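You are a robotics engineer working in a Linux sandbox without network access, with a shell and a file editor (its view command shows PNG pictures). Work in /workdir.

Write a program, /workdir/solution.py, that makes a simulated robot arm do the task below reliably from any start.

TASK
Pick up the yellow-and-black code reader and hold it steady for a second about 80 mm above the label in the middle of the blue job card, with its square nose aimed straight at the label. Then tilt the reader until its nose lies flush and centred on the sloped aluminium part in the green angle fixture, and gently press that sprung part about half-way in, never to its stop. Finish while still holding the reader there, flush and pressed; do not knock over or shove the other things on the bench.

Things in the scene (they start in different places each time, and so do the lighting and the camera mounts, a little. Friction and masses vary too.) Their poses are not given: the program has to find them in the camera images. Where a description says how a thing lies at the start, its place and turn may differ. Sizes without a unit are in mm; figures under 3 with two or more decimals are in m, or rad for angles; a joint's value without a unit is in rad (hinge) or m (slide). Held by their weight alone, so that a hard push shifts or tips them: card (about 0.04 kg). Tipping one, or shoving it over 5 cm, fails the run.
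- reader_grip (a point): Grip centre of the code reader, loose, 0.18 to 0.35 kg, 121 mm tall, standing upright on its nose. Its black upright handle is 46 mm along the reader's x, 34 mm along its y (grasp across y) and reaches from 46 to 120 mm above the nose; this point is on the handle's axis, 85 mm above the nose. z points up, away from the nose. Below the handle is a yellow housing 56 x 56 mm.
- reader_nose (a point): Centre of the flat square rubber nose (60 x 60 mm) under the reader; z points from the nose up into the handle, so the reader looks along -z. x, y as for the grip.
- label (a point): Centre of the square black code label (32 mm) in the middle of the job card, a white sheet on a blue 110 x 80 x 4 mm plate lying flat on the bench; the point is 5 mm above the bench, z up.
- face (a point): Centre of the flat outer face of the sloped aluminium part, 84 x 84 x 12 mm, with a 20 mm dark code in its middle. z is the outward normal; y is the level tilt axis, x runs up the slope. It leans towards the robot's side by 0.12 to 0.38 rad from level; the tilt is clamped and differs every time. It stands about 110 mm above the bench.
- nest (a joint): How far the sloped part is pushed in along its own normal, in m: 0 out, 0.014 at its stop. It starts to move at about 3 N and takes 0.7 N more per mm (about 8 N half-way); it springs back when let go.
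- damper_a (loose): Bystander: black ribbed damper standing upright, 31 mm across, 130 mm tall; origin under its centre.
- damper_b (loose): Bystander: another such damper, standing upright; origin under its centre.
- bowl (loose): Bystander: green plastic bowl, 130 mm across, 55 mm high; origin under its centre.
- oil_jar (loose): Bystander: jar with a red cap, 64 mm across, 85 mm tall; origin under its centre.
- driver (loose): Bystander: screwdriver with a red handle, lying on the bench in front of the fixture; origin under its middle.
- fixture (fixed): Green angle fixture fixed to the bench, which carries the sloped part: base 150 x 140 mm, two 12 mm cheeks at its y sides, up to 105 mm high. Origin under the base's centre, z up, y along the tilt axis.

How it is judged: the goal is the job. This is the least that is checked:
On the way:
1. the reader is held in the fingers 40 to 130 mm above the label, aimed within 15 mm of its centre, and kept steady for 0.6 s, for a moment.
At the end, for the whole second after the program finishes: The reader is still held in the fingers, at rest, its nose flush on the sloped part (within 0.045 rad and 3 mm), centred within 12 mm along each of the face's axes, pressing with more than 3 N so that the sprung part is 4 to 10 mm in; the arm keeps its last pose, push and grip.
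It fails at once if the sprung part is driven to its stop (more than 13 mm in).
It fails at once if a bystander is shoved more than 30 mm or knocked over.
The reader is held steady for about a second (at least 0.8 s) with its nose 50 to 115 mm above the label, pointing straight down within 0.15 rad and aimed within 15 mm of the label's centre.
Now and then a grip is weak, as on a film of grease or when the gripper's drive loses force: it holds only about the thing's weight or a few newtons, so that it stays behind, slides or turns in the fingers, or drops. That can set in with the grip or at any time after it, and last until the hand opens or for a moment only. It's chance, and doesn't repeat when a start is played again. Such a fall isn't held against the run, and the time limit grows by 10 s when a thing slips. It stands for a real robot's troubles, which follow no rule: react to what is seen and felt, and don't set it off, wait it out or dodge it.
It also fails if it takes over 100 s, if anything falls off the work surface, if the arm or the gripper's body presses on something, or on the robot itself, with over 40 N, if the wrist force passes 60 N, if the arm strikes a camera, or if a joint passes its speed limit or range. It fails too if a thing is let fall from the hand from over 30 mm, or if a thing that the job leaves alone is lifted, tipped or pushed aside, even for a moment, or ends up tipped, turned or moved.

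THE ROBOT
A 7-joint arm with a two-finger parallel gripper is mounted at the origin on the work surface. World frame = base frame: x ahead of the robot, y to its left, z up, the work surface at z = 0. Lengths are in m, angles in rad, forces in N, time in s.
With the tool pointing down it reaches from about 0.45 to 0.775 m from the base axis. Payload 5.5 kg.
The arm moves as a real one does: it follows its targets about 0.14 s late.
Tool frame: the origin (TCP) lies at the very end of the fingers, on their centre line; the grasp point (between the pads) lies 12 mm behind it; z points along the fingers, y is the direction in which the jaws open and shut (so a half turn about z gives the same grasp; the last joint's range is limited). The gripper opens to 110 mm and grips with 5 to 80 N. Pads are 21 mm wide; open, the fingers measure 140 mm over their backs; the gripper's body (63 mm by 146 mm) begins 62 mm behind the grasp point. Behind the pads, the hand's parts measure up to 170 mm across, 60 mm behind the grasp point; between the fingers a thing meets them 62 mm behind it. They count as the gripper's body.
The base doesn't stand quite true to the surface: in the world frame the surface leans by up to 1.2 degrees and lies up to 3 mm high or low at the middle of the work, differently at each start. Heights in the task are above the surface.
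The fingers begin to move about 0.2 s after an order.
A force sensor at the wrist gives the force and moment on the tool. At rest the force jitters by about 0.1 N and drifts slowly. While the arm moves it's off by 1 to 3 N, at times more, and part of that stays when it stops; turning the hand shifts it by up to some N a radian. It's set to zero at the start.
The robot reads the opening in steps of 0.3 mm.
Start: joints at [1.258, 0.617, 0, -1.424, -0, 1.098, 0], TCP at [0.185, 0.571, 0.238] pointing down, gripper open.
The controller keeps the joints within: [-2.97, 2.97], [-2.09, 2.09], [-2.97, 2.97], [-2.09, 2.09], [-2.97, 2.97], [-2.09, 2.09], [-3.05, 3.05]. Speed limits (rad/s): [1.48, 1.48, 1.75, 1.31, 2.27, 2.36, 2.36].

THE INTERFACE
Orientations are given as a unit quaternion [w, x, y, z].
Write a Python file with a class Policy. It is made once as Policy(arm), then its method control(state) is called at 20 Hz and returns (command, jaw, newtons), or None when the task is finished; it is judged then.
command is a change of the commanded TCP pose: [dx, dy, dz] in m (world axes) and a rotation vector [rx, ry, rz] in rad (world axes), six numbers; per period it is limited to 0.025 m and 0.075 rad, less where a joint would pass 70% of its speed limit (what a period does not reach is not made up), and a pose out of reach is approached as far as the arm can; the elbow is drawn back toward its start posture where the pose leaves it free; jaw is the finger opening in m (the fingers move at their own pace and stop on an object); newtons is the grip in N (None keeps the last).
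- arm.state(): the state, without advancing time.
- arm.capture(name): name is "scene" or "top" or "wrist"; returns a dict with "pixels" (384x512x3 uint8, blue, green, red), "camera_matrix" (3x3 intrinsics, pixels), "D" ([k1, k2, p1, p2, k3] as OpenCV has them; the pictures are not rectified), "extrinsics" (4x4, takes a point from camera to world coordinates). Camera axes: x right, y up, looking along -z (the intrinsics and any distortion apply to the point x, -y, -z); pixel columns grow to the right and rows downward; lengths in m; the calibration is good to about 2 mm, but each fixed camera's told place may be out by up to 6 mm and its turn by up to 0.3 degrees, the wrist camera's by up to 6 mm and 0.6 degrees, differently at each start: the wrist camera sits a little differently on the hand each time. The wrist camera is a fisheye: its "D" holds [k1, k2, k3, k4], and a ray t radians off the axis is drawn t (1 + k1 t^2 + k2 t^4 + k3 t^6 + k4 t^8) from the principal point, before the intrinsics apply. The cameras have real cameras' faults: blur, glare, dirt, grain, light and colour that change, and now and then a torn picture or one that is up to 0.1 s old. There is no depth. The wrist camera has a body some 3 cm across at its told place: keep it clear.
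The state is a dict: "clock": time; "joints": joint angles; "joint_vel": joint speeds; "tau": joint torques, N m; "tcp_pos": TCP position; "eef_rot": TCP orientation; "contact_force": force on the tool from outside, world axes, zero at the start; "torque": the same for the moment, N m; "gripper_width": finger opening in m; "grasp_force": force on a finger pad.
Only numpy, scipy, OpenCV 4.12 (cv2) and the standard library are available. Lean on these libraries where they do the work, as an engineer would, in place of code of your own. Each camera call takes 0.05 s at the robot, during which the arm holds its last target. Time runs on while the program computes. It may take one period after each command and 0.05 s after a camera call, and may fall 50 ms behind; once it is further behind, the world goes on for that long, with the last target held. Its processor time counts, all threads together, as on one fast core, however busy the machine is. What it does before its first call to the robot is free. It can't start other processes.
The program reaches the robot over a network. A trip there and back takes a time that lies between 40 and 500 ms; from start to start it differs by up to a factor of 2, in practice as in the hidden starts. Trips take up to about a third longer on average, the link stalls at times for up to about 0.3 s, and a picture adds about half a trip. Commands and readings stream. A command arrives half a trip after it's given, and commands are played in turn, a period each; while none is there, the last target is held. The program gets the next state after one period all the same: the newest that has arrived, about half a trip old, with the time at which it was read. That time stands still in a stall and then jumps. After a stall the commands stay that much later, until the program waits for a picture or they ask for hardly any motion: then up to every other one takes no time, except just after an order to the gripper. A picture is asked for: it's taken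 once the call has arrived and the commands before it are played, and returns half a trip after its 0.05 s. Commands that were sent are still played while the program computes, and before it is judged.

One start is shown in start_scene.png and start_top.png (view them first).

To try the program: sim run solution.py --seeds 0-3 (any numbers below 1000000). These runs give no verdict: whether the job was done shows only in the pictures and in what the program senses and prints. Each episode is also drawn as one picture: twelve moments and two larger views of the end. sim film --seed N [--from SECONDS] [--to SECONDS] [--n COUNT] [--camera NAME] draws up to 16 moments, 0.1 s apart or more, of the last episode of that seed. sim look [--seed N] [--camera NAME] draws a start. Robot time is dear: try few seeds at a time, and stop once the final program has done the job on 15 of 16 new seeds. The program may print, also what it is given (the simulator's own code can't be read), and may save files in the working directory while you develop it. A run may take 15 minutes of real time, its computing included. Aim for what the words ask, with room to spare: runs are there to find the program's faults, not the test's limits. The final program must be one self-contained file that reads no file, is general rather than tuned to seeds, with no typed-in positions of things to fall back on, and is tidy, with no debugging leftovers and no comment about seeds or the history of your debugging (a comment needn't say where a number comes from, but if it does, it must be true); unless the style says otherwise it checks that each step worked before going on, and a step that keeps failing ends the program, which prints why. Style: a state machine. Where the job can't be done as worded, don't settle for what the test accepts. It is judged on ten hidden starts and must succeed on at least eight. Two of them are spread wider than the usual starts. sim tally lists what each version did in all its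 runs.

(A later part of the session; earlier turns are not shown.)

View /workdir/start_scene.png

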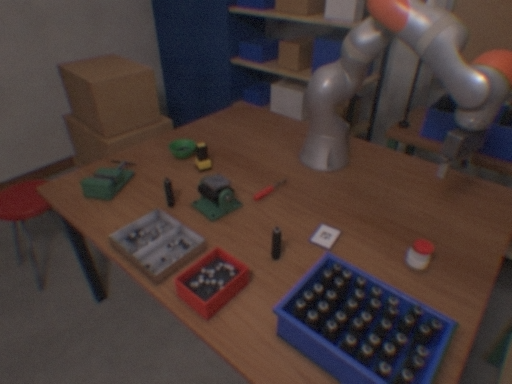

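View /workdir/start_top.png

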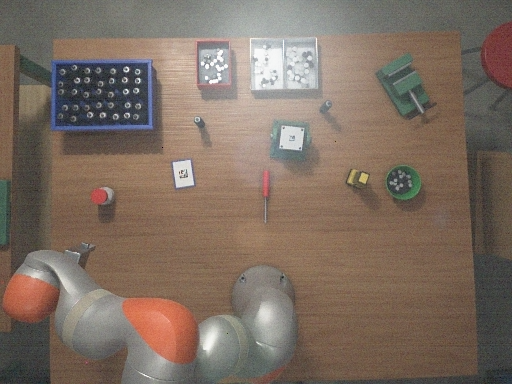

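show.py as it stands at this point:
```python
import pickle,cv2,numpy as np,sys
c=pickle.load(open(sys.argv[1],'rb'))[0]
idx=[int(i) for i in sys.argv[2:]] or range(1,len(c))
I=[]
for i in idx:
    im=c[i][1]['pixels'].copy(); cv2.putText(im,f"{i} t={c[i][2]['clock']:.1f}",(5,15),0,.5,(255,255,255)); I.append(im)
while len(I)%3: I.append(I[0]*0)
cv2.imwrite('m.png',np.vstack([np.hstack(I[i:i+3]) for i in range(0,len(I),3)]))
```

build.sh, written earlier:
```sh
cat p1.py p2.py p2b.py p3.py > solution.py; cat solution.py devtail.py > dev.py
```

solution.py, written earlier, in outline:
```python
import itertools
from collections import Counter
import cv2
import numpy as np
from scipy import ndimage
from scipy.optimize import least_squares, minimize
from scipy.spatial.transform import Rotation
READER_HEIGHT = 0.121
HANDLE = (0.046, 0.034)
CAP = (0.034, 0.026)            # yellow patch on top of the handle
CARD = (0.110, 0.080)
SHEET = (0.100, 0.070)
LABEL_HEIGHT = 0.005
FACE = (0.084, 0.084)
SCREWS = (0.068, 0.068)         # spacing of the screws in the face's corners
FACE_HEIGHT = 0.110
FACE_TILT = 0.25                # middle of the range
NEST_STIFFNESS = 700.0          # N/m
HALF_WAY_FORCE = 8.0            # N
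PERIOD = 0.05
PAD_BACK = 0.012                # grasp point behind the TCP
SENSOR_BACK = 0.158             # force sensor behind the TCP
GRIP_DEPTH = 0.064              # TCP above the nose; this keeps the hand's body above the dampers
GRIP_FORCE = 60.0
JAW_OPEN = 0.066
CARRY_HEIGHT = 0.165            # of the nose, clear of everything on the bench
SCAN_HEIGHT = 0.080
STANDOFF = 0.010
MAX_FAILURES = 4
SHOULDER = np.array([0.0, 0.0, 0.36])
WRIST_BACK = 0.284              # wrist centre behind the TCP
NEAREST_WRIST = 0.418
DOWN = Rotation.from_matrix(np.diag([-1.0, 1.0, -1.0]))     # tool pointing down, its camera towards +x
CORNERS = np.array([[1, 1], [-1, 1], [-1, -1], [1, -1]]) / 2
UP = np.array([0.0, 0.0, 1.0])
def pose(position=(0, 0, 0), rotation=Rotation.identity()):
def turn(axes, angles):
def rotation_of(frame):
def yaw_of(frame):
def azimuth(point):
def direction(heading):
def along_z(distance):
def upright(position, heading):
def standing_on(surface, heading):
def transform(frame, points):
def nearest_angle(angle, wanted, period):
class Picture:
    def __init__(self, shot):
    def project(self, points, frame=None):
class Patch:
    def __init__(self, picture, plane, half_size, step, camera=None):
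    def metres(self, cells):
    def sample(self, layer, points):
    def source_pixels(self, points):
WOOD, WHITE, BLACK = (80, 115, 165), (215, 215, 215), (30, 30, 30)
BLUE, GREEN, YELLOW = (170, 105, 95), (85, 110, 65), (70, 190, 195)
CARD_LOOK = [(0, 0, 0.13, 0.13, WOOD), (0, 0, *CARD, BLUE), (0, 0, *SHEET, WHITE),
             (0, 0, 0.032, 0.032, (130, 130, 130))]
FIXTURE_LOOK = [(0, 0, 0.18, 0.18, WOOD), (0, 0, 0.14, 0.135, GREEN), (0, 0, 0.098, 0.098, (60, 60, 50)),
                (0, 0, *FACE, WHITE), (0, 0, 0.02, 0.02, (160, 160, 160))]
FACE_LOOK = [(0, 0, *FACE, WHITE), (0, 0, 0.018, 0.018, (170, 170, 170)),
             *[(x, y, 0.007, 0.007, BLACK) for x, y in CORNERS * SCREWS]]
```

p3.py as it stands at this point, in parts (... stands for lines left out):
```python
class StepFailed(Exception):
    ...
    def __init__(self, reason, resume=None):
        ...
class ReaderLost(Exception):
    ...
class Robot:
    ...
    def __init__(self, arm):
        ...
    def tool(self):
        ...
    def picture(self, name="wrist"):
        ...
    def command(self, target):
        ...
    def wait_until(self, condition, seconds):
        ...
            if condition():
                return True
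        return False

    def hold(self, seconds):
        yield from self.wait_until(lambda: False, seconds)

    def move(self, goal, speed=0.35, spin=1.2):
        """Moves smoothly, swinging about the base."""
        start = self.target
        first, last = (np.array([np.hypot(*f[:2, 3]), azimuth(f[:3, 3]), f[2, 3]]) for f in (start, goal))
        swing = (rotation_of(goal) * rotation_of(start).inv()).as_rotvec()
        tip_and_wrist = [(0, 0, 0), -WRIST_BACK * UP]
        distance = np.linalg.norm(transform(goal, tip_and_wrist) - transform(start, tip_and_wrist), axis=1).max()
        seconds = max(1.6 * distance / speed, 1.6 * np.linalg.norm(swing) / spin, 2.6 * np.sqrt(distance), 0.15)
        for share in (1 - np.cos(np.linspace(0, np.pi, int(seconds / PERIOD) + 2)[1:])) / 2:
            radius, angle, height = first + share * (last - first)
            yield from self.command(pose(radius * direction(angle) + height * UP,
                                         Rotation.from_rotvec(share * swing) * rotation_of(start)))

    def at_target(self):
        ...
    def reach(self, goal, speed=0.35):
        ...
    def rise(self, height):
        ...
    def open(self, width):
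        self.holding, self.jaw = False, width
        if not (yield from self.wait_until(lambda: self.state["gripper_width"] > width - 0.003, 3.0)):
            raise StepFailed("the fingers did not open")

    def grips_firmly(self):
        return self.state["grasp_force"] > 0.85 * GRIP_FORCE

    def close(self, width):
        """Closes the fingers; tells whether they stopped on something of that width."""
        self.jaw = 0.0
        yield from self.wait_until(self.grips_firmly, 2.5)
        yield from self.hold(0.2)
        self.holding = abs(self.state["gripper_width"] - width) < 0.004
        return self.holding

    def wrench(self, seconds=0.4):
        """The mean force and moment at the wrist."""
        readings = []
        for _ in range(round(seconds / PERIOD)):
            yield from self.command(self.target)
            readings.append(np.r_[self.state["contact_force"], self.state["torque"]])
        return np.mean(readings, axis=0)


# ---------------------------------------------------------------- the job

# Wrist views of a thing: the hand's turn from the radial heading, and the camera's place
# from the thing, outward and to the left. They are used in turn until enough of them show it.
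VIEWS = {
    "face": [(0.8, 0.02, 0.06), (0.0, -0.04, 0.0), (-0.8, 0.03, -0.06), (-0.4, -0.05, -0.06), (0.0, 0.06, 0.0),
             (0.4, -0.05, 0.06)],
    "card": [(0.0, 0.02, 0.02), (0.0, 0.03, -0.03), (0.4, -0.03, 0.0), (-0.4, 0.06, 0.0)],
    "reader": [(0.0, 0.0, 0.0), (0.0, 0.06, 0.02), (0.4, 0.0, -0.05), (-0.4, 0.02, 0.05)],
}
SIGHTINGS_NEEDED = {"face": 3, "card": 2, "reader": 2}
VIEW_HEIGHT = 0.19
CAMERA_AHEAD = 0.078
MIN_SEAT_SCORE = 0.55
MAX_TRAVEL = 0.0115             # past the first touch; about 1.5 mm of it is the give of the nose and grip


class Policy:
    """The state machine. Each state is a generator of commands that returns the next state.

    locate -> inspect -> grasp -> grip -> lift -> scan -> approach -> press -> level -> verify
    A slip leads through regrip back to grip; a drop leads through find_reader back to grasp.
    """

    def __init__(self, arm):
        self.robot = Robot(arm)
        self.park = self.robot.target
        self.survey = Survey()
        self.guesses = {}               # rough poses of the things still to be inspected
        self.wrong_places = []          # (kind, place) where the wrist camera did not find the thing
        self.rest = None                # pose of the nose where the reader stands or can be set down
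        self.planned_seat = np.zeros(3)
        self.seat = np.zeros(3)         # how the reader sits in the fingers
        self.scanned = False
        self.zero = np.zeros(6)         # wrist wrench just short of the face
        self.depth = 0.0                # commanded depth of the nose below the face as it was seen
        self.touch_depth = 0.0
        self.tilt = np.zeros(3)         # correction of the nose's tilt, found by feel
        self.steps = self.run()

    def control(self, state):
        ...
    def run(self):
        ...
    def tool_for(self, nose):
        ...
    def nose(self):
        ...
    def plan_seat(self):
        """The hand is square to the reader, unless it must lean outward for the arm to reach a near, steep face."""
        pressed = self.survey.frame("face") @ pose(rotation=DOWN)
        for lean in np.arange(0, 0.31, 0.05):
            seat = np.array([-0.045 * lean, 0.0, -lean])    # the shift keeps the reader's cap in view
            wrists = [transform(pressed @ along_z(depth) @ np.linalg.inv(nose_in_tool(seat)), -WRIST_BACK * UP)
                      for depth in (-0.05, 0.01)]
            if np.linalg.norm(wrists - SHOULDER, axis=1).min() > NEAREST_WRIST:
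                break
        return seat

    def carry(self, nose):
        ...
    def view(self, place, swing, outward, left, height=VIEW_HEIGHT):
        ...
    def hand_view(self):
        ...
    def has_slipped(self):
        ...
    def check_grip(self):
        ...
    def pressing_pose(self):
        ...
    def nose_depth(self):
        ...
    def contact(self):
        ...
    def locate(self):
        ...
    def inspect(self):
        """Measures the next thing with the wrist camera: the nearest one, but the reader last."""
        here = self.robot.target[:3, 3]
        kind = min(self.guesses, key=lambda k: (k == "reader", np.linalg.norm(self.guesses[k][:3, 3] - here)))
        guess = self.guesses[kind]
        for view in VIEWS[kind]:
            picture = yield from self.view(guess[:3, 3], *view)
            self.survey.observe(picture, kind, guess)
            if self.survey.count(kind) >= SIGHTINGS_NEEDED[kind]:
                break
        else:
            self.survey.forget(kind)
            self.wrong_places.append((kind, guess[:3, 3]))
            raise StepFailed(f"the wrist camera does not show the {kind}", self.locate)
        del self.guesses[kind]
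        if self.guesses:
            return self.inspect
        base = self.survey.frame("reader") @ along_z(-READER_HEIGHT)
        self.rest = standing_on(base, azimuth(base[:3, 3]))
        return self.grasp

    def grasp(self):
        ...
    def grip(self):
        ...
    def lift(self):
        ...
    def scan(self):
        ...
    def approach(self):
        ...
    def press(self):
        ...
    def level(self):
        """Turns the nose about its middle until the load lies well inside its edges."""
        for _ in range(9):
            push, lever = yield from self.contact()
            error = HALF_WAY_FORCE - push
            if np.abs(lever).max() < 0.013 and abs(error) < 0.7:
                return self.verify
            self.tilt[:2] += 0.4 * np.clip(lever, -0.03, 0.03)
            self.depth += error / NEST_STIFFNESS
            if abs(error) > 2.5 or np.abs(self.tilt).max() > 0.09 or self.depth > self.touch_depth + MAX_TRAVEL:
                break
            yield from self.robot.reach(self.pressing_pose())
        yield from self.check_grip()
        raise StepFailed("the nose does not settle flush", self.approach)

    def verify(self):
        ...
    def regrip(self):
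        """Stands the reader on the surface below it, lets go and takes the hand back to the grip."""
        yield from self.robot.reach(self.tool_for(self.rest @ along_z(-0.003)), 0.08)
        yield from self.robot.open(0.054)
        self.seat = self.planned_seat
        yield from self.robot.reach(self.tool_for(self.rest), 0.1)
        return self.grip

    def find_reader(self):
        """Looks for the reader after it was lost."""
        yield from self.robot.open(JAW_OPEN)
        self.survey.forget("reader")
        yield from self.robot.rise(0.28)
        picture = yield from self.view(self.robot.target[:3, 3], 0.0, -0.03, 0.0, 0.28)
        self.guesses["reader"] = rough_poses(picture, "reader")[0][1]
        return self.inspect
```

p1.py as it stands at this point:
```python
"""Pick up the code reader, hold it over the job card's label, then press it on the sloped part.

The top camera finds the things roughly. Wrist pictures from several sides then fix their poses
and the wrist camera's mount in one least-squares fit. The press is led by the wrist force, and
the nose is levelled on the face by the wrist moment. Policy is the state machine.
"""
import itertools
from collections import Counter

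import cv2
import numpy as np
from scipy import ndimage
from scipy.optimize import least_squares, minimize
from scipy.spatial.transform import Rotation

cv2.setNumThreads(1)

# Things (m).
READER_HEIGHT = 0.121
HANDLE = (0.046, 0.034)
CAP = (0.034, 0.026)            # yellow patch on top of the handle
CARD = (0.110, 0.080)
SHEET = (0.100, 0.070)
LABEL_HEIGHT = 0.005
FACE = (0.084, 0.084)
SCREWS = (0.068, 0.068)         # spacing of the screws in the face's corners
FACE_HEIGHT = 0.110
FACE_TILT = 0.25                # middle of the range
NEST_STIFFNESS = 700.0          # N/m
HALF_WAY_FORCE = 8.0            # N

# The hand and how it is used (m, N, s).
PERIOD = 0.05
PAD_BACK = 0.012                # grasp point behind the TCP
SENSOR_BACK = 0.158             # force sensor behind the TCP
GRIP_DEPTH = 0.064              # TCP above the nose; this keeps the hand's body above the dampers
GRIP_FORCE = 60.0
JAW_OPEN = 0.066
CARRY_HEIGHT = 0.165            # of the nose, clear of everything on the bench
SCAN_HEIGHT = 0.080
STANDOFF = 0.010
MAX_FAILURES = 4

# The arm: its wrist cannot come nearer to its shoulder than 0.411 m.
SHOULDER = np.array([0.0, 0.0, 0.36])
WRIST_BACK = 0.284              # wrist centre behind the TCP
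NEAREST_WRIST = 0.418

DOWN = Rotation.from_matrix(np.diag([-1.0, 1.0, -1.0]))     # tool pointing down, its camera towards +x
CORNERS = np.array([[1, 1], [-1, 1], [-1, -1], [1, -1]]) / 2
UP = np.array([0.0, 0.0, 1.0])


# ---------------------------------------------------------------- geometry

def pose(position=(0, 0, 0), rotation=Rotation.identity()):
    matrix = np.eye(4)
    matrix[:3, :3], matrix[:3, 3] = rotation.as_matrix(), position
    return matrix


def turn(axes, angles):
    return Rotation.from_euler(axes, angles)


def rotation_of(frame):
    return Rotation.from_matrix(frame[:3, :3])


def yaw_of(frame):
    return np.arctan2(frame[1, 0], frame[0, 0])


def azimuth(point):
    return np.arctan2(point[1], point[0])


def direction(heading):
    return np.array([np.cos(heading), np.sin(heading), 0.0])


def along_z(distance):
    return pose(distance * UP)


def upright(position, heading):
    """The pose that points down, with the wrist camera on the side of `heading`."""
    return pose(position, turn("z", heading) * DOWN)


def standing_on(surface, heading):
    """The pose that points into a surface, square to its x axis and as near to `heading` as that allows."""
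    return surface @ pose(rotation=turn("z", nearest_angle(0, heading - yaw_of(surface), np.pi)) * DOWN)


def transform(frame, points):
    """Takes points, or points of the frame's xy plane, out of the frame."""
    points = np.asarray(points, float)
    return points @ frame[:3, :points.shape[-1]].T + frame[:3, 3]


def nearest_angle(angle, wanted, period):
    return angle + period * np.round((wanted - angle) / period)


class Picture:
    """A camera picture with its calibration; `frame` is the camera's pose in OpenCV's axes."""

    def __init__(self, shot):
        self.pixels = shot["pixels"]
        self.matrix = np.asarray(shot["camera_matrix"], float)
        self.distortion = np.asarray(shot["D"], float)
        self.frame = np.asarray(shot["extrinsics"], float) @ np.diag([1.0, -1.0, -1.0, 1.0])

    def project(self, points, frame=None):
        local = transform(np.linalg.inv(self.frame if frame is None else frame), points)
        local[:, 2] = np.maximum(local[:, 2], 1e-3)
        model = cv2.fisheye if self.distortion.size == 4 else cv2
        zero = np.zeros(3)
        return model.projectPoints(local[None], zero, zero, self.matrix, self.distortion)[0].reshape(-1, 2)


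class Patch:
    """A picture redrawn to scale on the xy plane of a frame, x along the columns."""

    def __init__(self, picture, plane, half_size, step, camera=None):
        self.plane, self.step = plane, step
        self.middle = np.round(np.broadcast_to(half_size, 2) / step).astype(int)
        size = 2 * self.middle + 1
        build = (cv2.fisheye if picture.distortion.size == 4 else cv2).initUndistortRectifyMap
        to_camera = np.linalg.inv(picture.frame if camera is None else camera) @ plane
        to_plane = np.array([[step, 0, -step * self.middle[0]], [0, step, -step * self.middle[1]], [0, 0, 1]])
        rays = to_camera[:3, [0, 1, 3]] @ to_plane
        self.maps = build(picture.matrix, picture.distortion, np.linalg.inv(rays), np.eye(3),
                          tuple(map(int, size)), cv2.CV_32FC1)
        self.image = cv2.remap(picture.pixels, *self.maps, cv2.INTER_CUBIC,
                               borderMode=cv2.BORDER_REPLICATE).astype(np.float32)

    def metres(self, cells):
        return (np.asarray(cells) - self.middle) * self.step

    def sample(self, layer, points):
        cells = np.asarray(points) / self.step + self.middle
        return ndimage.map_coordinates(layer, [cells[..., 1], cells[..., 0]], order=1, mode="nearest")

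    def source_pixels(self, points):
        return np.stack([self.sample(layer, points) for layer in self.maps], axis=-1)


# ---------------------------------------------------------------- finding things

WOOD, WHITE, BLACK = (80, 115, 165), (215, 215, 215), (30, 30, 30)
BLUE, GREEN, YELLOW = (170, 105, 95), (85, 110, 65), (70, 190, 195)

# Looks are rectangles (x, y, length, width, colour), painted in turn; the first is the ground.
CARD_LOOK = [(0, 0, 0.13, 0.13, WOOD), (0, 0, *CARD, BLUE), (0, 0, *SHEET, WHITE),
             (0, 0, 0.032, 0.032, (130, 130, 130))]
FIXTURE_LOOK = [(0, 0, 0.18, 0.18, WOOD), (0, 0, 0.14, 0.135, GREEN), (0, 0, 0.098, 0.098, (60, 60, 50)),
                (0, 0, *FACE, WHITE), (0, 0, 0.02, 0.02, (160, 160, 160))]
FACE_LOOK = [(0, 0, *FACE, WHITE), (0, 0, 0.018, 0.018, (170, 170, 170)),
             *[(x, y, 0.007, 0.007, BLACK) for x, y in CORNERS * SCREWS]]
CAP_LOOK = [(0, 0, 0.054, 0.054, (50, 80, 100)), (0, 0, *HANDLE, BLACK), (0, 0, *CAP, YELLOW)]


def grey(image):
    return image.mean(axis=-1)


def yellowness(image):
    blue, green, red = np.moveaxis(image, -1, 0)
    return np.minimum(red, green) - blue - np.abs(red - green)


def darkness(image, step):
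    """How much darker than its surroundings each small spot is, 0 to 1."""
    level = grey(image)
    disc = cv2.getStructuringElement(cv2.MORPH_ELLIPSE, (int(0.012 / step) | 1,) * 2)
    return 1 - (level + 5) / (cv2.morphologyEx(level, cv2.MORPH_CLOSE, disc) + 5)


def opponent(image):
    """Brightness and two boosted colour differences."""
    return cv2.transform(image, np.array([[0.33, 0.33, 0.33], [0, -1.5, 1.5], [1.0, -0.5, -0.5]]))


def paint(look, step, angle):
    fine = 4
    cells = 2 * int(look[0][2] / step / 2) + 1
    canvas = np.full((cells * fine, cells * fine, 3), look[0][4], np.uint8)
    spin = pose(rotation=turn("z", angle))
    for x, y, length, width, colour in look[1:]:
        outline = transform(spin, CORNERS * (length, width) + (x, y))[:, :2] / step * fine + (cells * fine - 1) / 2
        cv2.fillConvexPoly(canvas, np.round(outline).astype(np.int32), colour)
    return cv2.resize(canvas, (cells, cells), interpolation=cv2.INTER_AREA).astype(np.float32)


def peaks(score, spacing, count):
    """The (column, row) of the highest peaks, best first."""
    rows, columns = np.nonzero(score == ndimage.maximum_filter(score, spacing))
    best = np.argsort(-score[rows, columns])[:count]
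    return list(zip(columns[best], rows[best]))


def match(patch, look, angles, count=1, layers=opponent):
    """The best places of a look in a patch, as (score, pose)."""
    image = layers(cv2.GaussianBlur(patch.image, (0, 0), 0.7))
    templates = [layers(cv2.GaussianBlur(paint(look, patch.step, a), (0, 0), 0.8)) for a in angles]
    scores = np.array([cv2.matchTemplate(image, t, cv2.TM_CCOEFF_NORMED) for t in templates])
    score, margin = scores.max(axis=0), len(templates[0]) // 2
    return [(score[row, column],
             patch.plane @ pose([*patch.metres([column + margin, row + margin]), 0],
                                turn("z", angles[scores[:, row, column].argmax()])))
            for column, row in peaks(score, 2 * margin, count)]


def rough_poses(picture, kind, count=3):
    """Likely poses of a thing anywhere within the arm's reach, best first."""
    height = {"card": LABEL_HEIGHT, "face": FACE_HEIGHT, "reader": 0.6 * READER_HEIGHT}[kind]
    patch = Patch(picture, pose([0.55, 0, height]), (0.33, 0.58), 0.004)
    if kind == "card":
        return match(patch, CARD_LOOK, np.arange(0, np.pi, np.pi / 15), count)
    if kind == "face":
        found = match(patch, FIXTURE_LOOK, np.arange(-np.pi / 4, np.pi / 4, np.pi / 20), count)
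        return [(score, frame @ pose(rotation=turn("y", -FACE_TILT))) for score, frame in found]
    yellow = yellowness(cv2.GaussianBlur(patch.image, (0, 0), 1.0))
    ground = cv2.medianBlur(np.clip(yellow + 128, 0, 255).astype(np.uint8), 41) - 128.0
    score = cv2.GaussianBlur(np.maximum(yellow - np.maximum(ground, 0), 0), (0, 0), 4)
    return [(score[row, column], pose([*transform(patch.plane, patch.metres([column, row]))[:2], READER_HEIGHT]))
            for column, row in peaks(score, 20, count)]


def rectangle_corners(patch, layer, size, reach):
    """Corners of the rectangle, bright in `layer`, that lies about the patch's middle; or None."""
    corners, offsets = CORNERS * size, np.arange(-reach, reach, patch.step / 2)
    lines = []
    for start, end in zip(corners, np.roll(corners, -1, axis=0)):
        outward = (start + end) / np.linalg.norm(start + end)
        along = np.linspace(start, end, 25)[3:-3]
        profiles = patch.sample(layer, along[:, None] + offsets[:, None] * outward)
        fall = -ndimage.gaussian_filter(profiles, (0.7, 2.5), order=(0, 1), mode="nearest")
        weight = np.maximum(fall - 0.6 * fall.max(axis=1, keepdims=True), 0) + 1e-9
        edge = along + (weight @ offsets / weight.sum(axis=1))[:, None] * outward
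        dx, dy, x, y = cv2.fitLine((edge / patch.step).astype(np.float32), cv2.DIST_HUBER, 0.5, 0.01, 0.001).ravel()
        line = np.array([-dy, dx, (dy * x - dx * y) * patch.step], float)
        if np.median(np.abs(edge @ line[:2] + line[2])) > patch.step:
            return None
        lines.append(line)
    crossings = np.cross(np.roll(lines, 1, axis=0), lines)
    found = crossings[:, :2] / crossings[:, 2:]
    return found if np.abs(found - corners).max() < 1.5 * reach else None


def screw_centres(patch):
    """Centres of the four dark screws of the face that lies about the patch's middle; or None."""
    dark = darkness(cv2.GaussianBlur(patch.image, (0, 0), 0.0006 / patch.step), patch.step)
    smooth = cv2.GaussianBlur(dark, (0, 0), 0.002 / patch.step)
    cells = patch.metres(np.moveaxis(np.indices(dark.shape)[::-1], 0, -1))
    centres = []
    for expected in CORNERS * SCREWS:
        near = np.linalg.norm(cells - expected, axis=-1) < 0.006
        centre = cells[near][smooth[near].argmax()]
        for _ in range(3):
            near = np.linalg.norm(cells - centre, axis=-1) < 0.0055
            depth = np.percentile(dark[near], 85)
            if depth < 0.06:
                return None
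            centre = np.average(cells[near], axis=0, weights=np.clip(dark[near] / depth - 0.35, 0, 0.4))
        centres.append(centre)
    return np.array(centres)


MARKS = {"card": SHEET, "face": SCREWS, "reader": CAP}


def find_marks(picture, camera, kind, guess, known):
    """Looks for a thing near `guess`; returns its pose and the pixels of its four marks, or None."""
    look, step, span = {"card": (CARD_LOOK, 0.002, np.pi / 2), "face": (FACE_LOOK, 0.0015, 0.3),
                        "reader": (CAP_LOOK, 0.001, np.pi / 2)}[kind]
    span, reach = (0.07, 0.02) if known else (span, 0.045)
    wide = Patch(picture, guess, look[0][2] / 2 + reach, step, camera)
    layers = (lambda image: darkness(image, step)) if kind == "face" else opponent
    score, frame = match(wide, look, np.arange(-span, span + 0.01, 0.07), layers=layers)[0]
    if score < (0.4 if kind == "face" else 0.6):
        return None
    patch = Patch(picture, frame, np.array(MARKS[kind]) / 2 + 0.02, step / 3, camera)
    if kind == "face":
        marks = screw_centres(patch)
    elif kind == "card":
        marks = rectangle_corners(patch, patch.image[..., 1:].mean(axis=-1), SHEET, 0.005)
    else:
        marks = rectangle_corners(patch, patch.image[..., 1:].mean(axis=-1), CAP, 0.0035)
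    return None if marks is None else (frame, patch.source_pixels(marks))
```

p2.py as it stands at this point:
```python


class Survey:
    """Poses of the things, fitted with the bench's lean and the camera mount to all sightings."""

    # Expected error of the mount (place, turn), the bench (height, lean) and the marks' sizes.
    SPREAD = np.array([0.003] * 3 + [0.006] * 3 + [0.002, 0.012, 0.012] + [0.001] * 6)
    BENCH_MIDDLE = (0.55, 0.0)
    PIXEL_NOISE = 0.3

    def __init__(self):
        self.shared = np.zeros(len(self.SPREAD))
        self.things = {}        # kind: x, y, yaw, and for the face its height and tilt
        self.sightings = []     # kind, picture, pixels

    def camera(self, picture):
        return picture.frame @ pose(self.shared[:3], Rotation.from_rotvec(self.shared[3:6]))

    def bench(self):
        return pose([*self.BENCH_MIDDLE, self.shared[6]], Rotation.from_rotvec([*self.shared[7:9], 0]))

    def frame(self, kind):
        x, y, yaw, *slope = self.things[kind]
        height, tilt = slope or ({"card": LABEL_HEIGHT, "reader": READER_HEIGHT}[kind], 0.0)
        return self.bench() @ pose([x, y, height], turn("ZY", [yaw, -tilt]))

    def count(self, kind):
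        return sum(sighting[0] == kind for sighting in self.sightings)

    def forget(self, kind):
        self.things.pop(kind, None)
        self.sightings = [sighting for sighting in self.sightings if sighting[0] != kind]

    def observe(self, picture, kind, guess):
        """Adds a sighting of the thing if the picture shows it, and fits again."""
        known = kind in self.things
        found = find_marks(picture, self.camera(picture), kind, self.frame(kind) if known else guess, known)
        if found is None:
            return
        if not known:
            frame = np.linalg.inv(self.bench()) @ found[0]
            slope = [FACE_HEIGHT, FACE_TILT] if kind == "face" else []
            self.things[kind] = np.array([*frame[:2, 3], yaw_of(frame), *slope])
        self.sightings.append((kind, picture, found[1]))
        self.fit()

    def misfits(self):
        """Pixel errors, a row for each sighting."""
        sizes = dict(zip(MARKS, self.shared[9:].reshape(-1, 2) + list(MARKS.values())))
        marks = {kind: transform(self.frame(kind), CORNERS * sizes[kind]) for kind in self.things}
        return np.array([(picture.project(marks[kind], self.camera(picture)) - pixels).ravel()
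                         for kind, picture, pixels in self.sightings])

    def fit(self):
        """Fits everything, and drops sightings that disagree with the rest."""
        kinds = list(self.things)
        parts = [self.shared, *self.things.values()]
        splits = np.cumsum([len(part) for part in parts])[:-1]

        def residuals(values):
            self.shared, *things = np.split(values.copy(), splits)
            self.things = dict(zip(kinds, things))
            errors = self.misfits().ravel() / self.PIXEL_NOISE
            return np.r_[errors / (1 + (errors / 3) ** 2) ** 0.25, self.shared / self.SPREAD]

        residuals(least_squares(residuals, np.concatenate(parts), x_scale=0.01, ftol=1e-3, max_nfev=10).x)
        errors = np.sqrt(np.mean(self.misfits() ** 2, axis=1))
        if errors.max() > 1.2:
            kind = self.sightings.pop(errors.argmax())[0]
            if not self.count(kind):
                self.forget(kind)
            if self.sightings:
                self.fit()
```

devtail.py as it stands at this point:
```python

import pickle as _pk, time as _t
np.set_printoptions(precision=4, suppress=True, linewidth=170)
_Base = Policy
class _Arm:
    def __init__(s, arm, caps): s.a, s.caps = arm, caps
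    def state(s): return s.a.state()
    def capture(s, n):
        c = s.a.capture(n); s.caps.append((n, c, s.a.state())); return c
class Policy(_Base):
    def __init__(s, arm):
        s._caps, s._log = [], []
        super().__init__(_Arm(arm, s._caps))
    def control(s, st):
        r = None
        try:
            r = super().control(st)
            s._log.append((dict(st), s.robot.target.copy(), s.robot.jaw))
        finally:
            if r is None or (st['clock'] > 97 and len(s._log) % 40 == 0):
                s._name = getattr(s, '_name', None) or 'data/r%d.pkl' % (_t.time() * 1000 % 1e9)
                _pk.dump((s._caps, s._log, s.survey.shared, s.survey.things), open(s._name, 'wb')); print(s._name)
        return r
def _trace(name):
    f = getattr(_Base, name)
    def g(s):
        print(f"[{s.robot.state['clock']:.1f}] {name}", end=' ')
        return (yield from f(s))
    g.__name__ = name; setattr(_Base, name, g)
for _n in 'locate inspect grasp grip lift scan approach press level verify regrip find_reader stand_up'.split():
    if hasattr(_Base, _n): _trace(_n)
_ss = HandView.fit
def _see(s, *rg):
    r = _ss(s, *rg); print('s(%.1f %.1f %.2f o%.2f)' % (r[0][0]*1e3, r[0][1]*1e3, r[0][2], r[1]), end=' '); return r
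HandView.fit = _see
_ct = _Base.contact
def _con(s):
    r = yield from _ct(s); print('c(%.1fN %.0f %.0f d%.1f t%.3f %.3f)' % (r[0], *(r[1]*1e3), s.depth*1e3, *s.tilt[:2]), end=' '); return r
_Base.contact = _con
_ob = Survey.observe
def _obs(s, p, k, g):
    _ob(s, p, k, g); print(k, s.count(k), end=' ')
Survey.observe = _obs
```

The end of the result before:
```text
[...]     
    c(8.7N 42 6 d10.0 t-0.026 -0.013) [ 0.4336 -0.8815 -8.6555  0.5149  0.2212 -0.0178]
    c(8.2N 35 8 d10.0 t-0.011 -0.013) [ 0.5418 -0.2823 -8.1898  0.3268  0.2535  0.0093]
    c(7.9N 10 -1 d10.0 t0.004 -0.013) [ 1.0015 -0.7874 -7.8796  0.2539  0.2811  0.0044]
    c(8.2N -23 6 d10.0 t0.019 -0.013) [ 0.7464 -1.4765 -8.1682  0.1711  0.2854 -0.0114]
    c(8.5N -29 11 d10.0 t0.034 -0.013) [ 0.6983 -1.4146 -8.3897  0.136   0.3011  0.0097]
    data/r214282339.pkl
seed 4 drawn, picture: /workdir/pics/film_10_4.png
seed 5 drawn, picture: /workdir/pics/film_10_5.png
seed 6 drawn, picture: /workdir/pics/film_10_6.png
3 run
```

```bash
cd /workdir; python3 - <<'E'
s=open('p3.py').read()
a=s.index('        """Turns the nose about its middle');b=s.index("            self.depth += error")
s=s[:a]+'''        """Turns the nose in small steps, until the load is well inside its edges or has crossed to the other one."""
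        step, flush = np.zeros(2), np.zeros(2, bool)
        for _ in range(12):
            push, lever = yield from self.contact()
            error = HALF_WAY_FORCE - push
            flush |= np.abs(lever) < 0.012
            crossed = ~flush & (lever * step < 0)
            step = np.select([flush, crossed], [0.0, -step / 2], 0.01 * np.sign(lever))
            flush |= crossed
            if not step.any() and abs(error) < 0.7:
                return self.verify
            self.tilt[:2] += step
'''+s[b:]
open('p3.py','w').write(s)
E
sh build.sh; mv data/r*.pkl old; sim run dev.py --seeds 10-15
```

```text
seed 10: ran (47.57 s, 0.73 s of it while the program computed)
  peaks (forces smoothed over 0.04 s; joint_speed as a share of its limit): {'wrist_N': 6.56, 'joint_speed': 0.59}
  printed:
    [0.0] locate [0.3] inspect face 1 face 2 face 3 [9.8] inspect card 1 card 2 [14.8] inspect reader 1 reader 2 [20.5] grasp [23.4] grip s(0.2 0.0 0.00 o0.93) [24.8] lift s(0.2 -0.9 0.01 o0.94) [26.3] scan s(0.2 -1.1 0.02 o0.95) [33.1] approach s(0.2 -0.8 0.02 o0.87) s(0.2 -0.8 0.02 o0.84) [40.0] press [43.4] level c(8.0N 32 -6 d9.4 t0.000 0.000) c(7.8N -10 -13 d9.4 t0.010 0.000) [45.0] verify s(0.2 -0.5 0.02 o0.85) c(7.7N -13 -14 d9.4 t0.010 0.000) Done: pressing with 7.7 N, 8.6 mm past the first touch.
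    data/r214329857.pkl
seed 11: ran (57.58 s, 0.68 s of it while the program computed)
  peaks (forces smoothed over 0.04 s; joint_speed as a share of its limit): {'wrist_N': 6.89, 'joint_speed': 0.42}
  printed:
    [0.0] locate [0.6] inspect face 1 face 2 face 3 [11.6] inspect card 1 card 2 [17.1] inspect reader 1 reader 2 [24.4] grasp [27.8] grip s(0.5 0.0 0.00 o0.91) [29.8] lift s(0.5 -0.2 0.00 o0.91) [31.8] scan s(0.5 -0.4 0.01 o0.86) [40.1] approach s(0.5 -0.2 0.01 o0.97) s(0.5 -0.1 0.01 o0.97) [47.8] press [52.0] level c(7.9N 15 -2 d10.3 t0.000 0.000) c(8.2N -36 -1 d10.5 t0.010 0.000) c(8.2N -35 -0 d10.2 t0.005 0.000) [54.5] verify s(0.5 -0.1 0.01 o0.96) c(8.0N -32 -1 d10.2 t0.005 0.000) Done: pressing with 8.0 N, 8.8 mm past the first touch.
    data/r214331211.pkl
seed 12: ran (52.88 s, 0.66 s of it while the program computed)
  peaks (forces smoothed over 0.04 s; joint_speed as a share of its limit): {'wrist_N': 6.67, 'joint_speed': 0.55}
  printed:
    [0.0] locate [0.4] inspect card 1 card 2 [6.0] inspect face 1 face 2 face 3 [13.9] inspect reader 1 reader 2 [19.7] grasp [23.9] grip s(-0.1 0.0 0.00 o1.04) [25.6] lift s(-0.1 -0.7 0.01 o1.07) [27.4] scan s(-0.1 -0.9 0.02 o1.05) [35.2] approach s(-0.1 -0.7 0.02 o1.05) s(-0.1 -0.2 0.01 o1.05) [42.5] press [46.5] level c(8.0N 20 -15 d9.5 t0.000 0.000) c(7.7N 12 13 d9.4 t0.010 -0.010) c(7.9N -20 -7 d9.8 t0.020 -0.005) c(8.0N -6 -7 d10.0 t0.015 -0.005) [50.1] verify s(-0.1 -0.4 0.02 o1.06) c(7.9N 16 -2 d10.0 t0.015 -0.005) Done: pressing with 7.9 N, 9.4 mm past the first touch.
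    data/r214330636.pkl
seed 13: ran (49.02 s, 0.68 s of it while the program computed)
  peaks (forces smoothed over 0.04 s; joint_speed as a share of its limit): {'wrist_N': 6.39, 'joint_speed': 0.45}
  printed:
    [0.0] locate [0.4] inspect card 1 card 2 [6.3] inspect face 1 face 2 face 3 [14.5] inspect reader 1 reader 2 [19.6] grasp [24.4] grip s(0.4 0.0 0.00 o1.00) [26.4] lift s(0.4 -0.1 0.00 o1.00) [28.3] scan s(0.4 0.1 0.01 o1.02) [34.8] approach s(0.4 -0.5 0.01 o0.88) s(0.4 -0.5 0.01 o0.83) [42.1] press [45.8] level c(7.9N -3 11 d10.0 t0.000 0.000) [46.2] verify s(0.4 -0.5 0.01 o0.84) c(7.9N -3 10 d10.0 t0.000 0.000) Done: pressing with 7.9 N, 9.2 mm past the first touch.
    data/r214328952.pkl
seed 14: ran (55.64 s, 0.76 s of it while the program computed)
  peaks (forces smoothed over 0.04 s; joint_speed as a share of its limit): {'wrist_N': 5.87, 'joint_speed': 0.53}
  printed:
    [0.0] locate [0.4] inspect card 1 card 2 [5.6] inspect face 1 face 2 face 3 [13.1] inspect reader 1 reader 2 [18.7] grasp [22.8] grip s(0.5 0.0 0.00 o0.95) [24.6] lift s(0.5 5.9 0.00 o1.01) s(0.5 6.0 0.00 o1.01) 26.9 s, lift: the reader has slipped in the fingers
    [26.9] regrip [29.7] grip s(0.2 0.0 0.00 o0.95) [31.1] lift s(0.2 0.3 0.00 o0.95) [32.8] scan s(0.2 0.5 0.01 o1.06) [40.0] approach s(0.2 0.6 0.01 o1.03) s(0.2 0.8 0.00 o0.97) [47.0] press [50.5] level c(7.9N 20 1 d10.2 t0.000 0.000) c(7.9N -35 2 d10.3 t0.010 0.000) c(8.0N -32 3 d10.4 t0.005 0.000) [52.9] verify s(0.2 0.9 0.00 o0.97) c(8.0N -23 0 d10.4 t0.005 0.000) Done: pressing with 8.0 N, 9.3 mm past the first touch.
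    data/r214361959.pkl
seed 15: ran (73.76 s, 0.89 s of it while the program computed)
  peaks (forces smoothed over 0.04 s; joint_speed as a share of its limit): {'wrist_N': 6.34, 'joint_speed': 0.7}
  printed:
    [0.0] locate [0.5] inspect face 1 face 2 face 3 [10.9] inspect card 1 card 2 [16.9] inspect reader 1 reader 2 [23.7] grasp [28.4] grip s(-0.1 0.0 0.00 o0.98) [30.2] lift s(-0.1 13.9 0.01 o1.09) s(-0.1 14.3 0.01 o1.09) 32.9 s, lift: the reader has slipped in the fingers
    [32.9] regrip [36.2] grip s(-0.1 0.0 0.00 o0.97) [38.1] lift s(-0.1 13.8 0.01 o1.09) s(-0.1 13.9 0.01 o1.09) 41.2 s, lift: the reader has slipped in the fingers
    [41.2] regrip [44.2] grip s(-0.1 0.0 0.00 o0.97) [46.1] lift s(-0.1 -0.6 0.01 o0.97) [48.1] scan s(-0.1 -0.7 0.02 o1.05) [55.3] approach s(-0.1 -0.6 0.02 o0.99) s(-0.1 -0.6 0.02 o1.00) [63.2] press [67.5] level c(7.9N -25 15 d9.7 t0.000 0.000) c(7.9N 12 -26 d9.8 t-0.010 0.010) c(7.9N 14 -14 d10.0 t-0.010 0.005) [70.7] verify s(-0.1 -0.5 0.02 o1.00) c(7.9N 12 -13 d10.0 t-0.010 0.005) Done: pressing with 7.9 N, 9.0 mm past the first touch.
    data/r214377143.pkl
seed 10 drawn, picture: /workdir/pics/film_16_10.png
seed 11 drawn, picture: /workdir/pics/film_16_11.png
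seed 12 drawn, picture: /workdir/pics/film_16_12.png
seed 13 drawn, picture: /workdir/pics/film_16_13.png
seed 14 drawn, picture: /workdir/pics/film_16_14.png
seed 15 drawn, picture: /workdir/pics/film_16_15.png
6 run
```

```bash
cd /workdir; python3 - <<'E'
import pickle,numpy as np
c,l,_,_=pickle.load(open('data/r214377143.pkl','rb'))
lim=np.array([1.48,1.48,1.75,1.31,2.27,2.36,2.36])
print([(round(s['clock'],1),int(np.argmax(abs(s['joint_vel'])/lim))) for s,_,_ in l if (abs(s['joint_vel'])/lim).max()>0.62])
E
cat > drop.py <<'E'
import os
_P = Policy
class Policy(_P):
    def control(s, st):
        r = super().control(st)
        if r is None: return r
        if not hasattr(s, '_n'): s._n = None
        if s._n is None and s.robot.holding and eval(WHEN, globals(), dict(s=s, st=st, p=s.robot.target[:3,3])):
            s._n = 0; print('DROP', st['clock'], s.robot.target[:3,3], end=' ')
        if s._n is not None and s._n < 12:
            s._n += 1; return r[0], 0.0355, r[2]
        return r
E
mk(){ (cat dev.py; echo "WHEN='''$2'''"; cat drop.py) > $1; }
mk d1.py "not s.scanned and p[2]>0.22 and abs(p[1]-s.survey.frame('card')[1,3])<0.22"
mk d2.py "not s.scanned and p[2]<0.16 and abs(p[1]-s.survey.frame('card')[1,3])<0.01"
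mk d3.py "s.scanned and abs(p[1]-s.survey.frame('face')[1,3])<0.02 and p[2]<0.22"
mv data/r*.pkl old; sim run d1.py --seeds 10; sim run d2.py --seeds 13; sim run d3.py --seeds 12
```

```text
[(57.8, 6), (57.9, 6), (57.9, 6), (58.0, 6), (58.0, 6), (58.1, 6), (58.1, 6), (58.1, 6), (58.2, 6), (58.2, 6), (58.3, 6), (58.4, 6), (58.4, 6), (58.4, 6)]
seed 10: ran (99.61 s, 2.74 s of it while the program computed)
  peaks (forces smoothed over 0.04 s; joint_speed as a share of its limit): {'wrist_N': 5.71, 'joint_speed': 0.58}
  printed:
    [0.0] locate [0.3] inspect face 1 face 2 face 3 [9.8] inspect card 1 card 2 [14.8] inspect reader 1 reader 2 [20.5] grasp [23.4] grip s(0.2 0.0 0.00 o0.93) [24.8] lift s(0.2 -0.9 0.01 o0.93) [26.3] scan DROP 28.6167 [ 0.5815 -0.0803  0.2283] 30.0 s, scan: the reader has left the fingers
    [30.0] find_reader [34.0] inspect reader 0 reader 0 reader 0 reader 0 43.2 s, inspect: the wrist camera does not show the reader
    [43.2] locate [49.3] inspect reader 0 reader 0 reader 0 reader 1 61.6 s, inspect: the wrist camera does not show the reader
    [61.6] locate [67.7] inspect reader 0 reader 0 reader 0 reader 0 79.9 s, inspect: the wrist camera does not show the reader
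    [79.9] locate [85.8] inspect reader 0 reader 0 reader 0 reader 0 98.0 s, inspect: the wrist camera does not show the reader
    Giving up: inspect failed 4 times.
    data/r214461753.pkl
seed 10 drawn, picture: /workdir/pics/film_17_10.png
1 run
seed 13: ran (95.79 s, 2.16 s of it while the program computed)
  peaks (forces smoothed over 0.04 s; joint_speed as a share of its limit): {'wrist_N': 5.7, 'joint_speed': 0.59}
  printed:
    [0.0] locate [0.4] inspect card 1 card 2 [6.3] inspect face 1 face 2 face 3 [14.5] inspect reader 1 reader 2 [19.6] grasp [24.4] grip s(0.3 0.0 0.00 o1.01) [26.4] lift s(0.3 -0.1 0.00 o1.00) [28.3] scan DROP 32.1667 [0.5216 0.225  0.1585] 33.5 s, scan: the reader has left the fingers
    [33.5] find_reader [37.9] inspect reader 1 reader 1 reader 1 reader 1 47.6 s, inspect: the wrist camera does not show the reader
    [47.6] locate [51.9] inspect reader 0 reader 0 reader 0 reader 1 62.9 s, inspect: the wrist camera does not show the reader
    [62.9] locate [67.5] inspect reader 0 reader 1 reader 1 reader 1 78.5 s, inspect: the wrist camera does not show the reader
    [78.5] locate [82.7] inspect reader 0 reader 0 reader 0 reader 1 94.1 s, inspect: the wrist camera does not show the reader
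    Giving up: inspect failed 4 times.
    data/r214524136.pkl
seed 13 drawn, picture: /workdir/pics/film_18_13.png
1 run
seed 12: ran (66.07 s, 0.82 s of it while the program computed)
  peaks (forces smoothed over 0.04 s; joint_speed as a share of its limit): {'wrist_N': 6.61, 'joint_speed': 0.55}
  printed:
    [0.0] locate [0.4] inspect card 1 card 2 [6.0] inspect face 1 face 2 face 3 [13.9] inspect reader 1 reader 2 [19.7] grasp [23.9] grip s(-0.2 0.0 0.00 o1.05) [25.6] lift s(-0.2 -0.9 0.02 o1.09) [27.3] scan s(-0.2 -1.2 0.02 o1.04) [35.2] approach s(-0.2 -1.0 0.02 o1.06) DROP 40.025 [0.5412 0.0548 0.2173] s(-0.2 13.2 0.00 o1.03) s(-0.2 13.0 0.00 o1.04) 42.5 s, approach: the reader has slipped in the fingers
    [42.5] regrip [45.4] grip s(-1.1 0.0 0.00 o1.00) [47.1] lift s(-1.1 0.2 0.02 o1.06) 49.2 s, lift: the grip has lost its force
    [49.2] regrip [51.9] grip s(0.6 0.0 0.00 o1.01) [53.5] lift s(0.6 -0.3 0.02 o1.08) [55.3] approach s(0.6 -0.3 0.02 o1.08) [57.5] press [60.9] level c(7.9N 19 -3 d8.6 t0.000 0.000) c(8.0N -32 -3 d8.8 t0.010 0.000) c(8.0N -32 -2 d8.7 t0.005 0.000) [63.3] verify s(0.6 -0.2 0.01 o1.09) c(8.0N -4 -5 d8.7 t0.005 0.000) Done: pressing with 8.0 N, 9.2 mm past the first touch.
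    data/r214564196.pkl
seed 12 drawn, picture: /workdir/pics/film_19_12.png
1 run
```

```bash
cd /workdir; python3 show.py data/r214461753.pkl 10 11 12; cp m.png a.png; python3 show.py data/r214524136.pkl 10 11 12;  python3 -c "
import cv2,numpy as np
cv2.imwrite('m.png',np.vstack([cv2.imread('a.png'),cv2.imread('m.png')]))"; sim film --seed 13 --from 32 --to 33.6 --n 12 --camera scene
```

View /workdir/m.png

```text
picture: /workdir/pics/part_0_13.png
```

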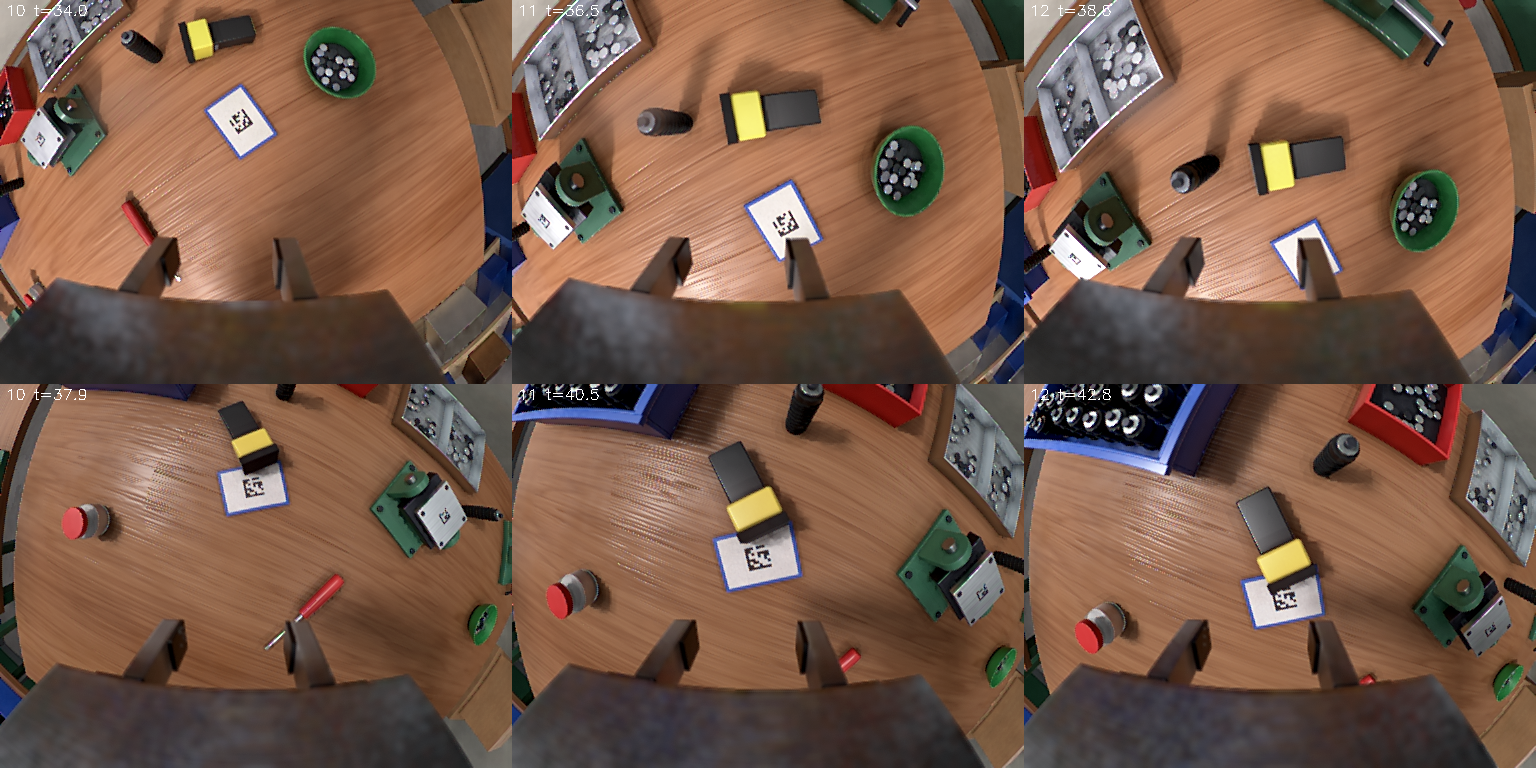

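```bash
cd /workdir; python3 - <<'E'
s=open('p1.py').read()
s=s.replace("(0, 0, *CAP, YELLOW)]\n","""(0, 0, *CAP, YELLOW)]
FALLEN_LOOK = [(0, 0, 0.15, 0.15, WOOD), (-0.055, 0, 0.01, 0.06, BLACK), (0.022, 0, 0.074, 0.04, (50, 50, 50)),
               (-0.032, 0, 0.036, 0.055, YELLOW)]
""")
s=s.replace("def rectangle_corners",'''def find_fallen(picture, camera, place):
    """The middle of the top side of a reader lying near a place, x towards its cap; or None."""
    plane = pose([*place[:2], place[2] + 0.05])
    frame = match(Patch(picture, plane, 0.14, 0.004, camera), FALLEN_LOOK, np.arange(0, 2 * np.pi, 0.15))[0][1]
    score, frame = match(Patch(picture, frame, 0.087, 0.0015, camera), FALLEN_LOOK, np.linspace(-0.15, 0.15, 11))[0]
    return frame if score > 0.65 else None


def rectangle_corners''')
s=s.replace("""# The arm: its wrist cannot come nearer to its shoulder than 0.411 m.""","""# The arm; its wrist keeps between 0.411 and 0.82 m from its shoulder.""")
s=s.replace("NEAREST_WRIST = 0.418","WRIST_RANGE = (0.418, 0.80)")
s=s.replace("def transform(",'''def within_reach(tool):
    return WRIST_RANGE[0] < np.linalg.norm(transform(tool, -WRIST_BACK * UP) - SHOULDER) < WRIST_RANGE[1]


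def transform(''')
open('p1.py','w').write(s)

s=open('p2.py').read()
s=s.replace('''        height, tilt = slope or ({"card": LABEL_HEIGHT, "reader": READER_HEIGHT}[kind], 0.0)
''','''        height, tilt = slope or ({"card": LABEL_HEIGHT, "reader": READER_HEIGHT}[kind], 0.0)
        if kind == "reader" and np.hypot(*(self.things["card"][:2] - (x, y))) < CARD[1] / 2:
            height += LABEL_HEIGHT      # it has landed on the card
''')
open('p2.py','w').write(s)

s=open('p3.py').read()
s=s.replace("def move(self, goal, speed=0.35, spin=1.2):","def move(self, goal, speed=0.35, spin=1.45):")
s=s.replace("        seconds = max(1.6 * distance / speed, 1.6 * np.linalg.norm(swing) / spin,","        turning = np.linalg.norm(swing) + abs(last[1] - first[1])\n        seconds = max(1.6 * distance / speed, 1.6 * turning / spin,")
s=s.replace('''    def close(self, width):
        """Closes the fingers; tells whether they stopped on something of that width."""''','''    def close(self, *widths):
        """Closes the fingers; tells whether they stopped on something of one of those widths."""''')
s=s.replace('abs(self.state["gripper_width"] - width) < 0.004','any(abs(self.state["gripper_width"] - width) < 0.004 for width in widths)')
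s=s.replace('''        return np.mean(readings, axis=0)
''','''        return np.mean(readings, axis=0)

    def touch_down(self, limit):
        """Creeps down, never far ahead of where the hand is seen, until the load touches; tells whether it did."""
        weight, floor = (yield from self.wrench(0.3))[2], self.target[2, 3] - limit
        for _ in range(round(10 / PERIOD)):
            if self.state["contact_force"][2] - weight > 1.5:
                return True
            goal = max(self.state["tcp_pos"][2] - 0.002, floor)
            yield from self.command(along_z(np.clip(goal - self.target[2, 3], -0.0003, 0)) @ self.target)
        return False
''')
s=s.replace('''            wrists = [transform(pressed @ along_z(depth) @ np.linalg.inv(nose_in_tool(seat)), -WRIST_BACK * UP)
                      for depth in (-0.05, 0.01)]
            if np.linalg.norm(wrists - SHOULDER, axis=1).min() > NEAREST_WRIST:
                break
        return seat
''','''            to_tool = np.linalg.inv(nose_in_tool(seat))
            if all(within_reach(pressed @ along_z(depth) @ to_tool) for depth in (-0.05, 0.01)):
                return seat
        raise StepFailed("the face is out of reach")
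''')
s=s.replace("""        self.planned_seat = np.zeros(3)
""","""        self.home = None                # where the reader first stood
        self.fallen = None              # its pose when it lies on its side
        self.planned_seat = np.zeros(3)
""")
s=s.replace("""        return self.grasp

""","""        if self.home is None:
            self.home = base[:3, 3]
        return self.grasp

""",1)
s=s.replace("a drop leads through find_reader back to grasp.","a drop leads through find_reader, and through\n    pick_fallen and stand_up if the reader has toppled, back to inspect.")
a=s.index("    def find_reader")
s=s[:a]+'''    def find_reader(self):
        """Looks for the reader after it was lost, from high enough to clear it even on top of the fixture."""
        yield from self.robot.open(JAW_OPEN)
        self.survey.forget("reader")
        picture = yield from self.view(self.robot.target[:3, 3], 0.0, -0.03, 0.0, SEARCH_HEIGHT)
        guess = rough_poses(picture, "reader")[0][1]
        if np.linalg.norm((guess - self.survey.frame("face"))[:2, 3]) < 0.08:
            raise StepFailed("the reader has fallen on the fixture")
        place = self.survey.on_bench(guess[:3, 3])
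        picture = yield from self.view(place, 0.0, 0.0, 0.0, SEARCH_HEIGHT)
        self.fallen = find_fallen(picture, self.survey.camera(picture), place)
        if self.fallen is not None:
            return self.pick_fallen
        self.guesses["reader"] = rough_poses(picture, "reader")[0][1]
        return self.inspect

    def pick_fallen(self):
        """Takes the lying reader by its handle, the hand leaning towards its cap."""
        place = transform(self.fallen, [-READER_HEIGHT / 2, 0, -0.023])
        radial = azimuth(place)
        cap_side = nearest_angle(yaw_of(self.fallen), radial, 2 * np.pi)
        side = 1 if abs(cap_side - radial) < 2.3 else -1     # camera towards the cap, if the last joint allows
        heading = cap_side if side > 0 else nearest_angle(cap_side, radial, np.pi)
        nose = upright(place, heading) @ pose(rotation=turn("y", side * np.pi / 2))
        for lean in (0.6, 0.8, 0.4, 0.25):
            self.seat = np.array([0, 0, side * (np.pi / 2 - lean)])
            grasp = self.tool_for(nose)
            above = along_z(VIEW_HEIGHT - grasp[2, 3]) @ grasp
            if within_reach(grasp) and within_reach(above):
                break
        else:
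            raise StepFailed("the fallen reader is out of reach")
        yield from self.robot.open(0.075)
        yield from self.robot.reach(above)
        yield from self.robot.reach(grasp, 0.14)
        if not (yield from self.robot.close(*HANDLE)):
            raise StepFailed("the fingers did not close on the handle", self.find_reader)
        yield from self.robot.move(above, 0.2)
        return self.stand_up

    def stand_up(self):
        """Stands the reader where it first stood, the hand leaning away from the fixture."""
        radial = azimuth(self.home)
        away = np.sign(radial - azimuth(self.survey.frame("face")[:3, 3]))
        nose = upright(self.home, radial + away * 1.9 + (np.pi if self.seat[2] > 0 else 0))
        above = self.tool_for(nose @ along_z(-CARRY_HEIGHT))
        yield from self.robot.move(upright(above[:3, 3], radial))
        yield from self.robot.move(above)
        yield from self.robot.reach(self.tool_for(nose @ along_z(-0.012)), 0.2)
        if not (yield from self.robot.touch_down(0.022)):
            raise StepFailed("the reader does not touch the bench")
        yield from self.robot.open(0.07)
        yield from self.robot.rise(VIEW_HEIGHT)
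        self.guesses["reader"] = pose(self.home + READER_HEIGHT * UP)
        if not self.scanned:            # the fall may have moved the card
            self.guesses["card"] = self.survey.frame("card")
            self.survey.forget("card")
        return self.inspect
'''
s=s.replace("CAMERA_AHEAD = 0.078\n","SEARCH_HEIGHT = 0.27\nCAMERA_AHEAD = 0.078\n")
open('p3.py','w').write(s)
s=open('p2.py').read()
s=s.replace("    def frame(self, kind):",'''    def on_bench(self, point):
        return transform(self.bench(), point[:2] - self.BENCH_MIDDLE)

    def frame(self, kind):''')
open('p2.py','w').write(s)
E
sed -i 's/find_reader stand_up/find_reader pick_fallen stand_up/' devtail.py; sh build.sh
cat > t7.py <<'E'
from solution import *
import pickle,sys,glob
for f in glob.glob('data/r*.pkl')+glob.glob('old/r2143*.pkl'):
    c,l,sh,th=pickle.load(open(f,'rb')); S=Survey(); S.shared=sh; out=f
    for i,(n,cap,st) in enumerate(c[:15]):
        if n=='wrist' and st['gripper_width']>0.05:
            P=Picture(cap); g=rough_poses(P,'reader')[0][1]; place=S.on_bench(g[:3,3])
            if np.linalg.norm(P.frame[:2,3]-place[:2])>0.08: continue
            plane = pose([*place[:2], place[2] + 0.05])
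            frame = match(Patch(P, plane, 0.14, 0.004, S.camera(P)), FALLEN_LOOK, np.arange(0, 2 * np.pi, 0.15))[0][1]
            score, frame = match(Patch(P, frame, 0.087, 0.0015, S.camera(P)), FALLEN_LOOK, np.linspace(-0.15, 0.15, 11))[0]
            out+=' [%d %.2f %.3f %.3f %.2f]'%(i,score,*frame[:2,3],yaw_of(frame))
    print(out)
E
python3 t7.py
```

```text
data/r214524136.pkl [6 0.58 0.483 -0.274 -1.66] [7 0.49 0.480 -0.267 -1.06] [11 0.63 0.617 0.269 0.81] [12 0.61 0.617 0.267 0.81] [13 0.54 0.619 0.267 0.78] [14 0.68 0.616 0.268 0.87]
data/r214461753.pkl [6 0.57 0.627 0.199 -0.70] [7 0.58 0.616 0.203 -0.16] [11 0.86 0.613 -0.340 -1.87] [12 0.83 0.614 -0.340 -1.81] [13 0.85 0.613 -0.338 -1.87] [14 0.81 0.613 -0.340 -1.84]
data/r214564196.pkl [6 0.56 0.424 -0.353 1.98] [7 0.53 0.430 -0.346 1.32]
old/r214328952.pkl [6 0.58 0.483 -0.274 -1.66] [7 0.49 0.479 -0.266 -1.06]
old/r214329857.pkl [6 0.58 0.627 0.199 -0.70] [7 0.58 0.615 0.202 -0.16]
old/r214331211.pkl [6 0.50 0.430 0.356 -2.29] [7 0.51 0.456 0.384 0.60]
old/r214330636.pkl [6 0.56 0.424 -0.353 1.98] [7 0.53 0.430 -0.346 1.32]
old/r214361959.pkl [6 0.53 0.527 -0.343 3.00]
old/r214377143.pkl [6 0.60 0.486 0.320 2.07] [7 0.50 0.491 0.312 1.89]
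```

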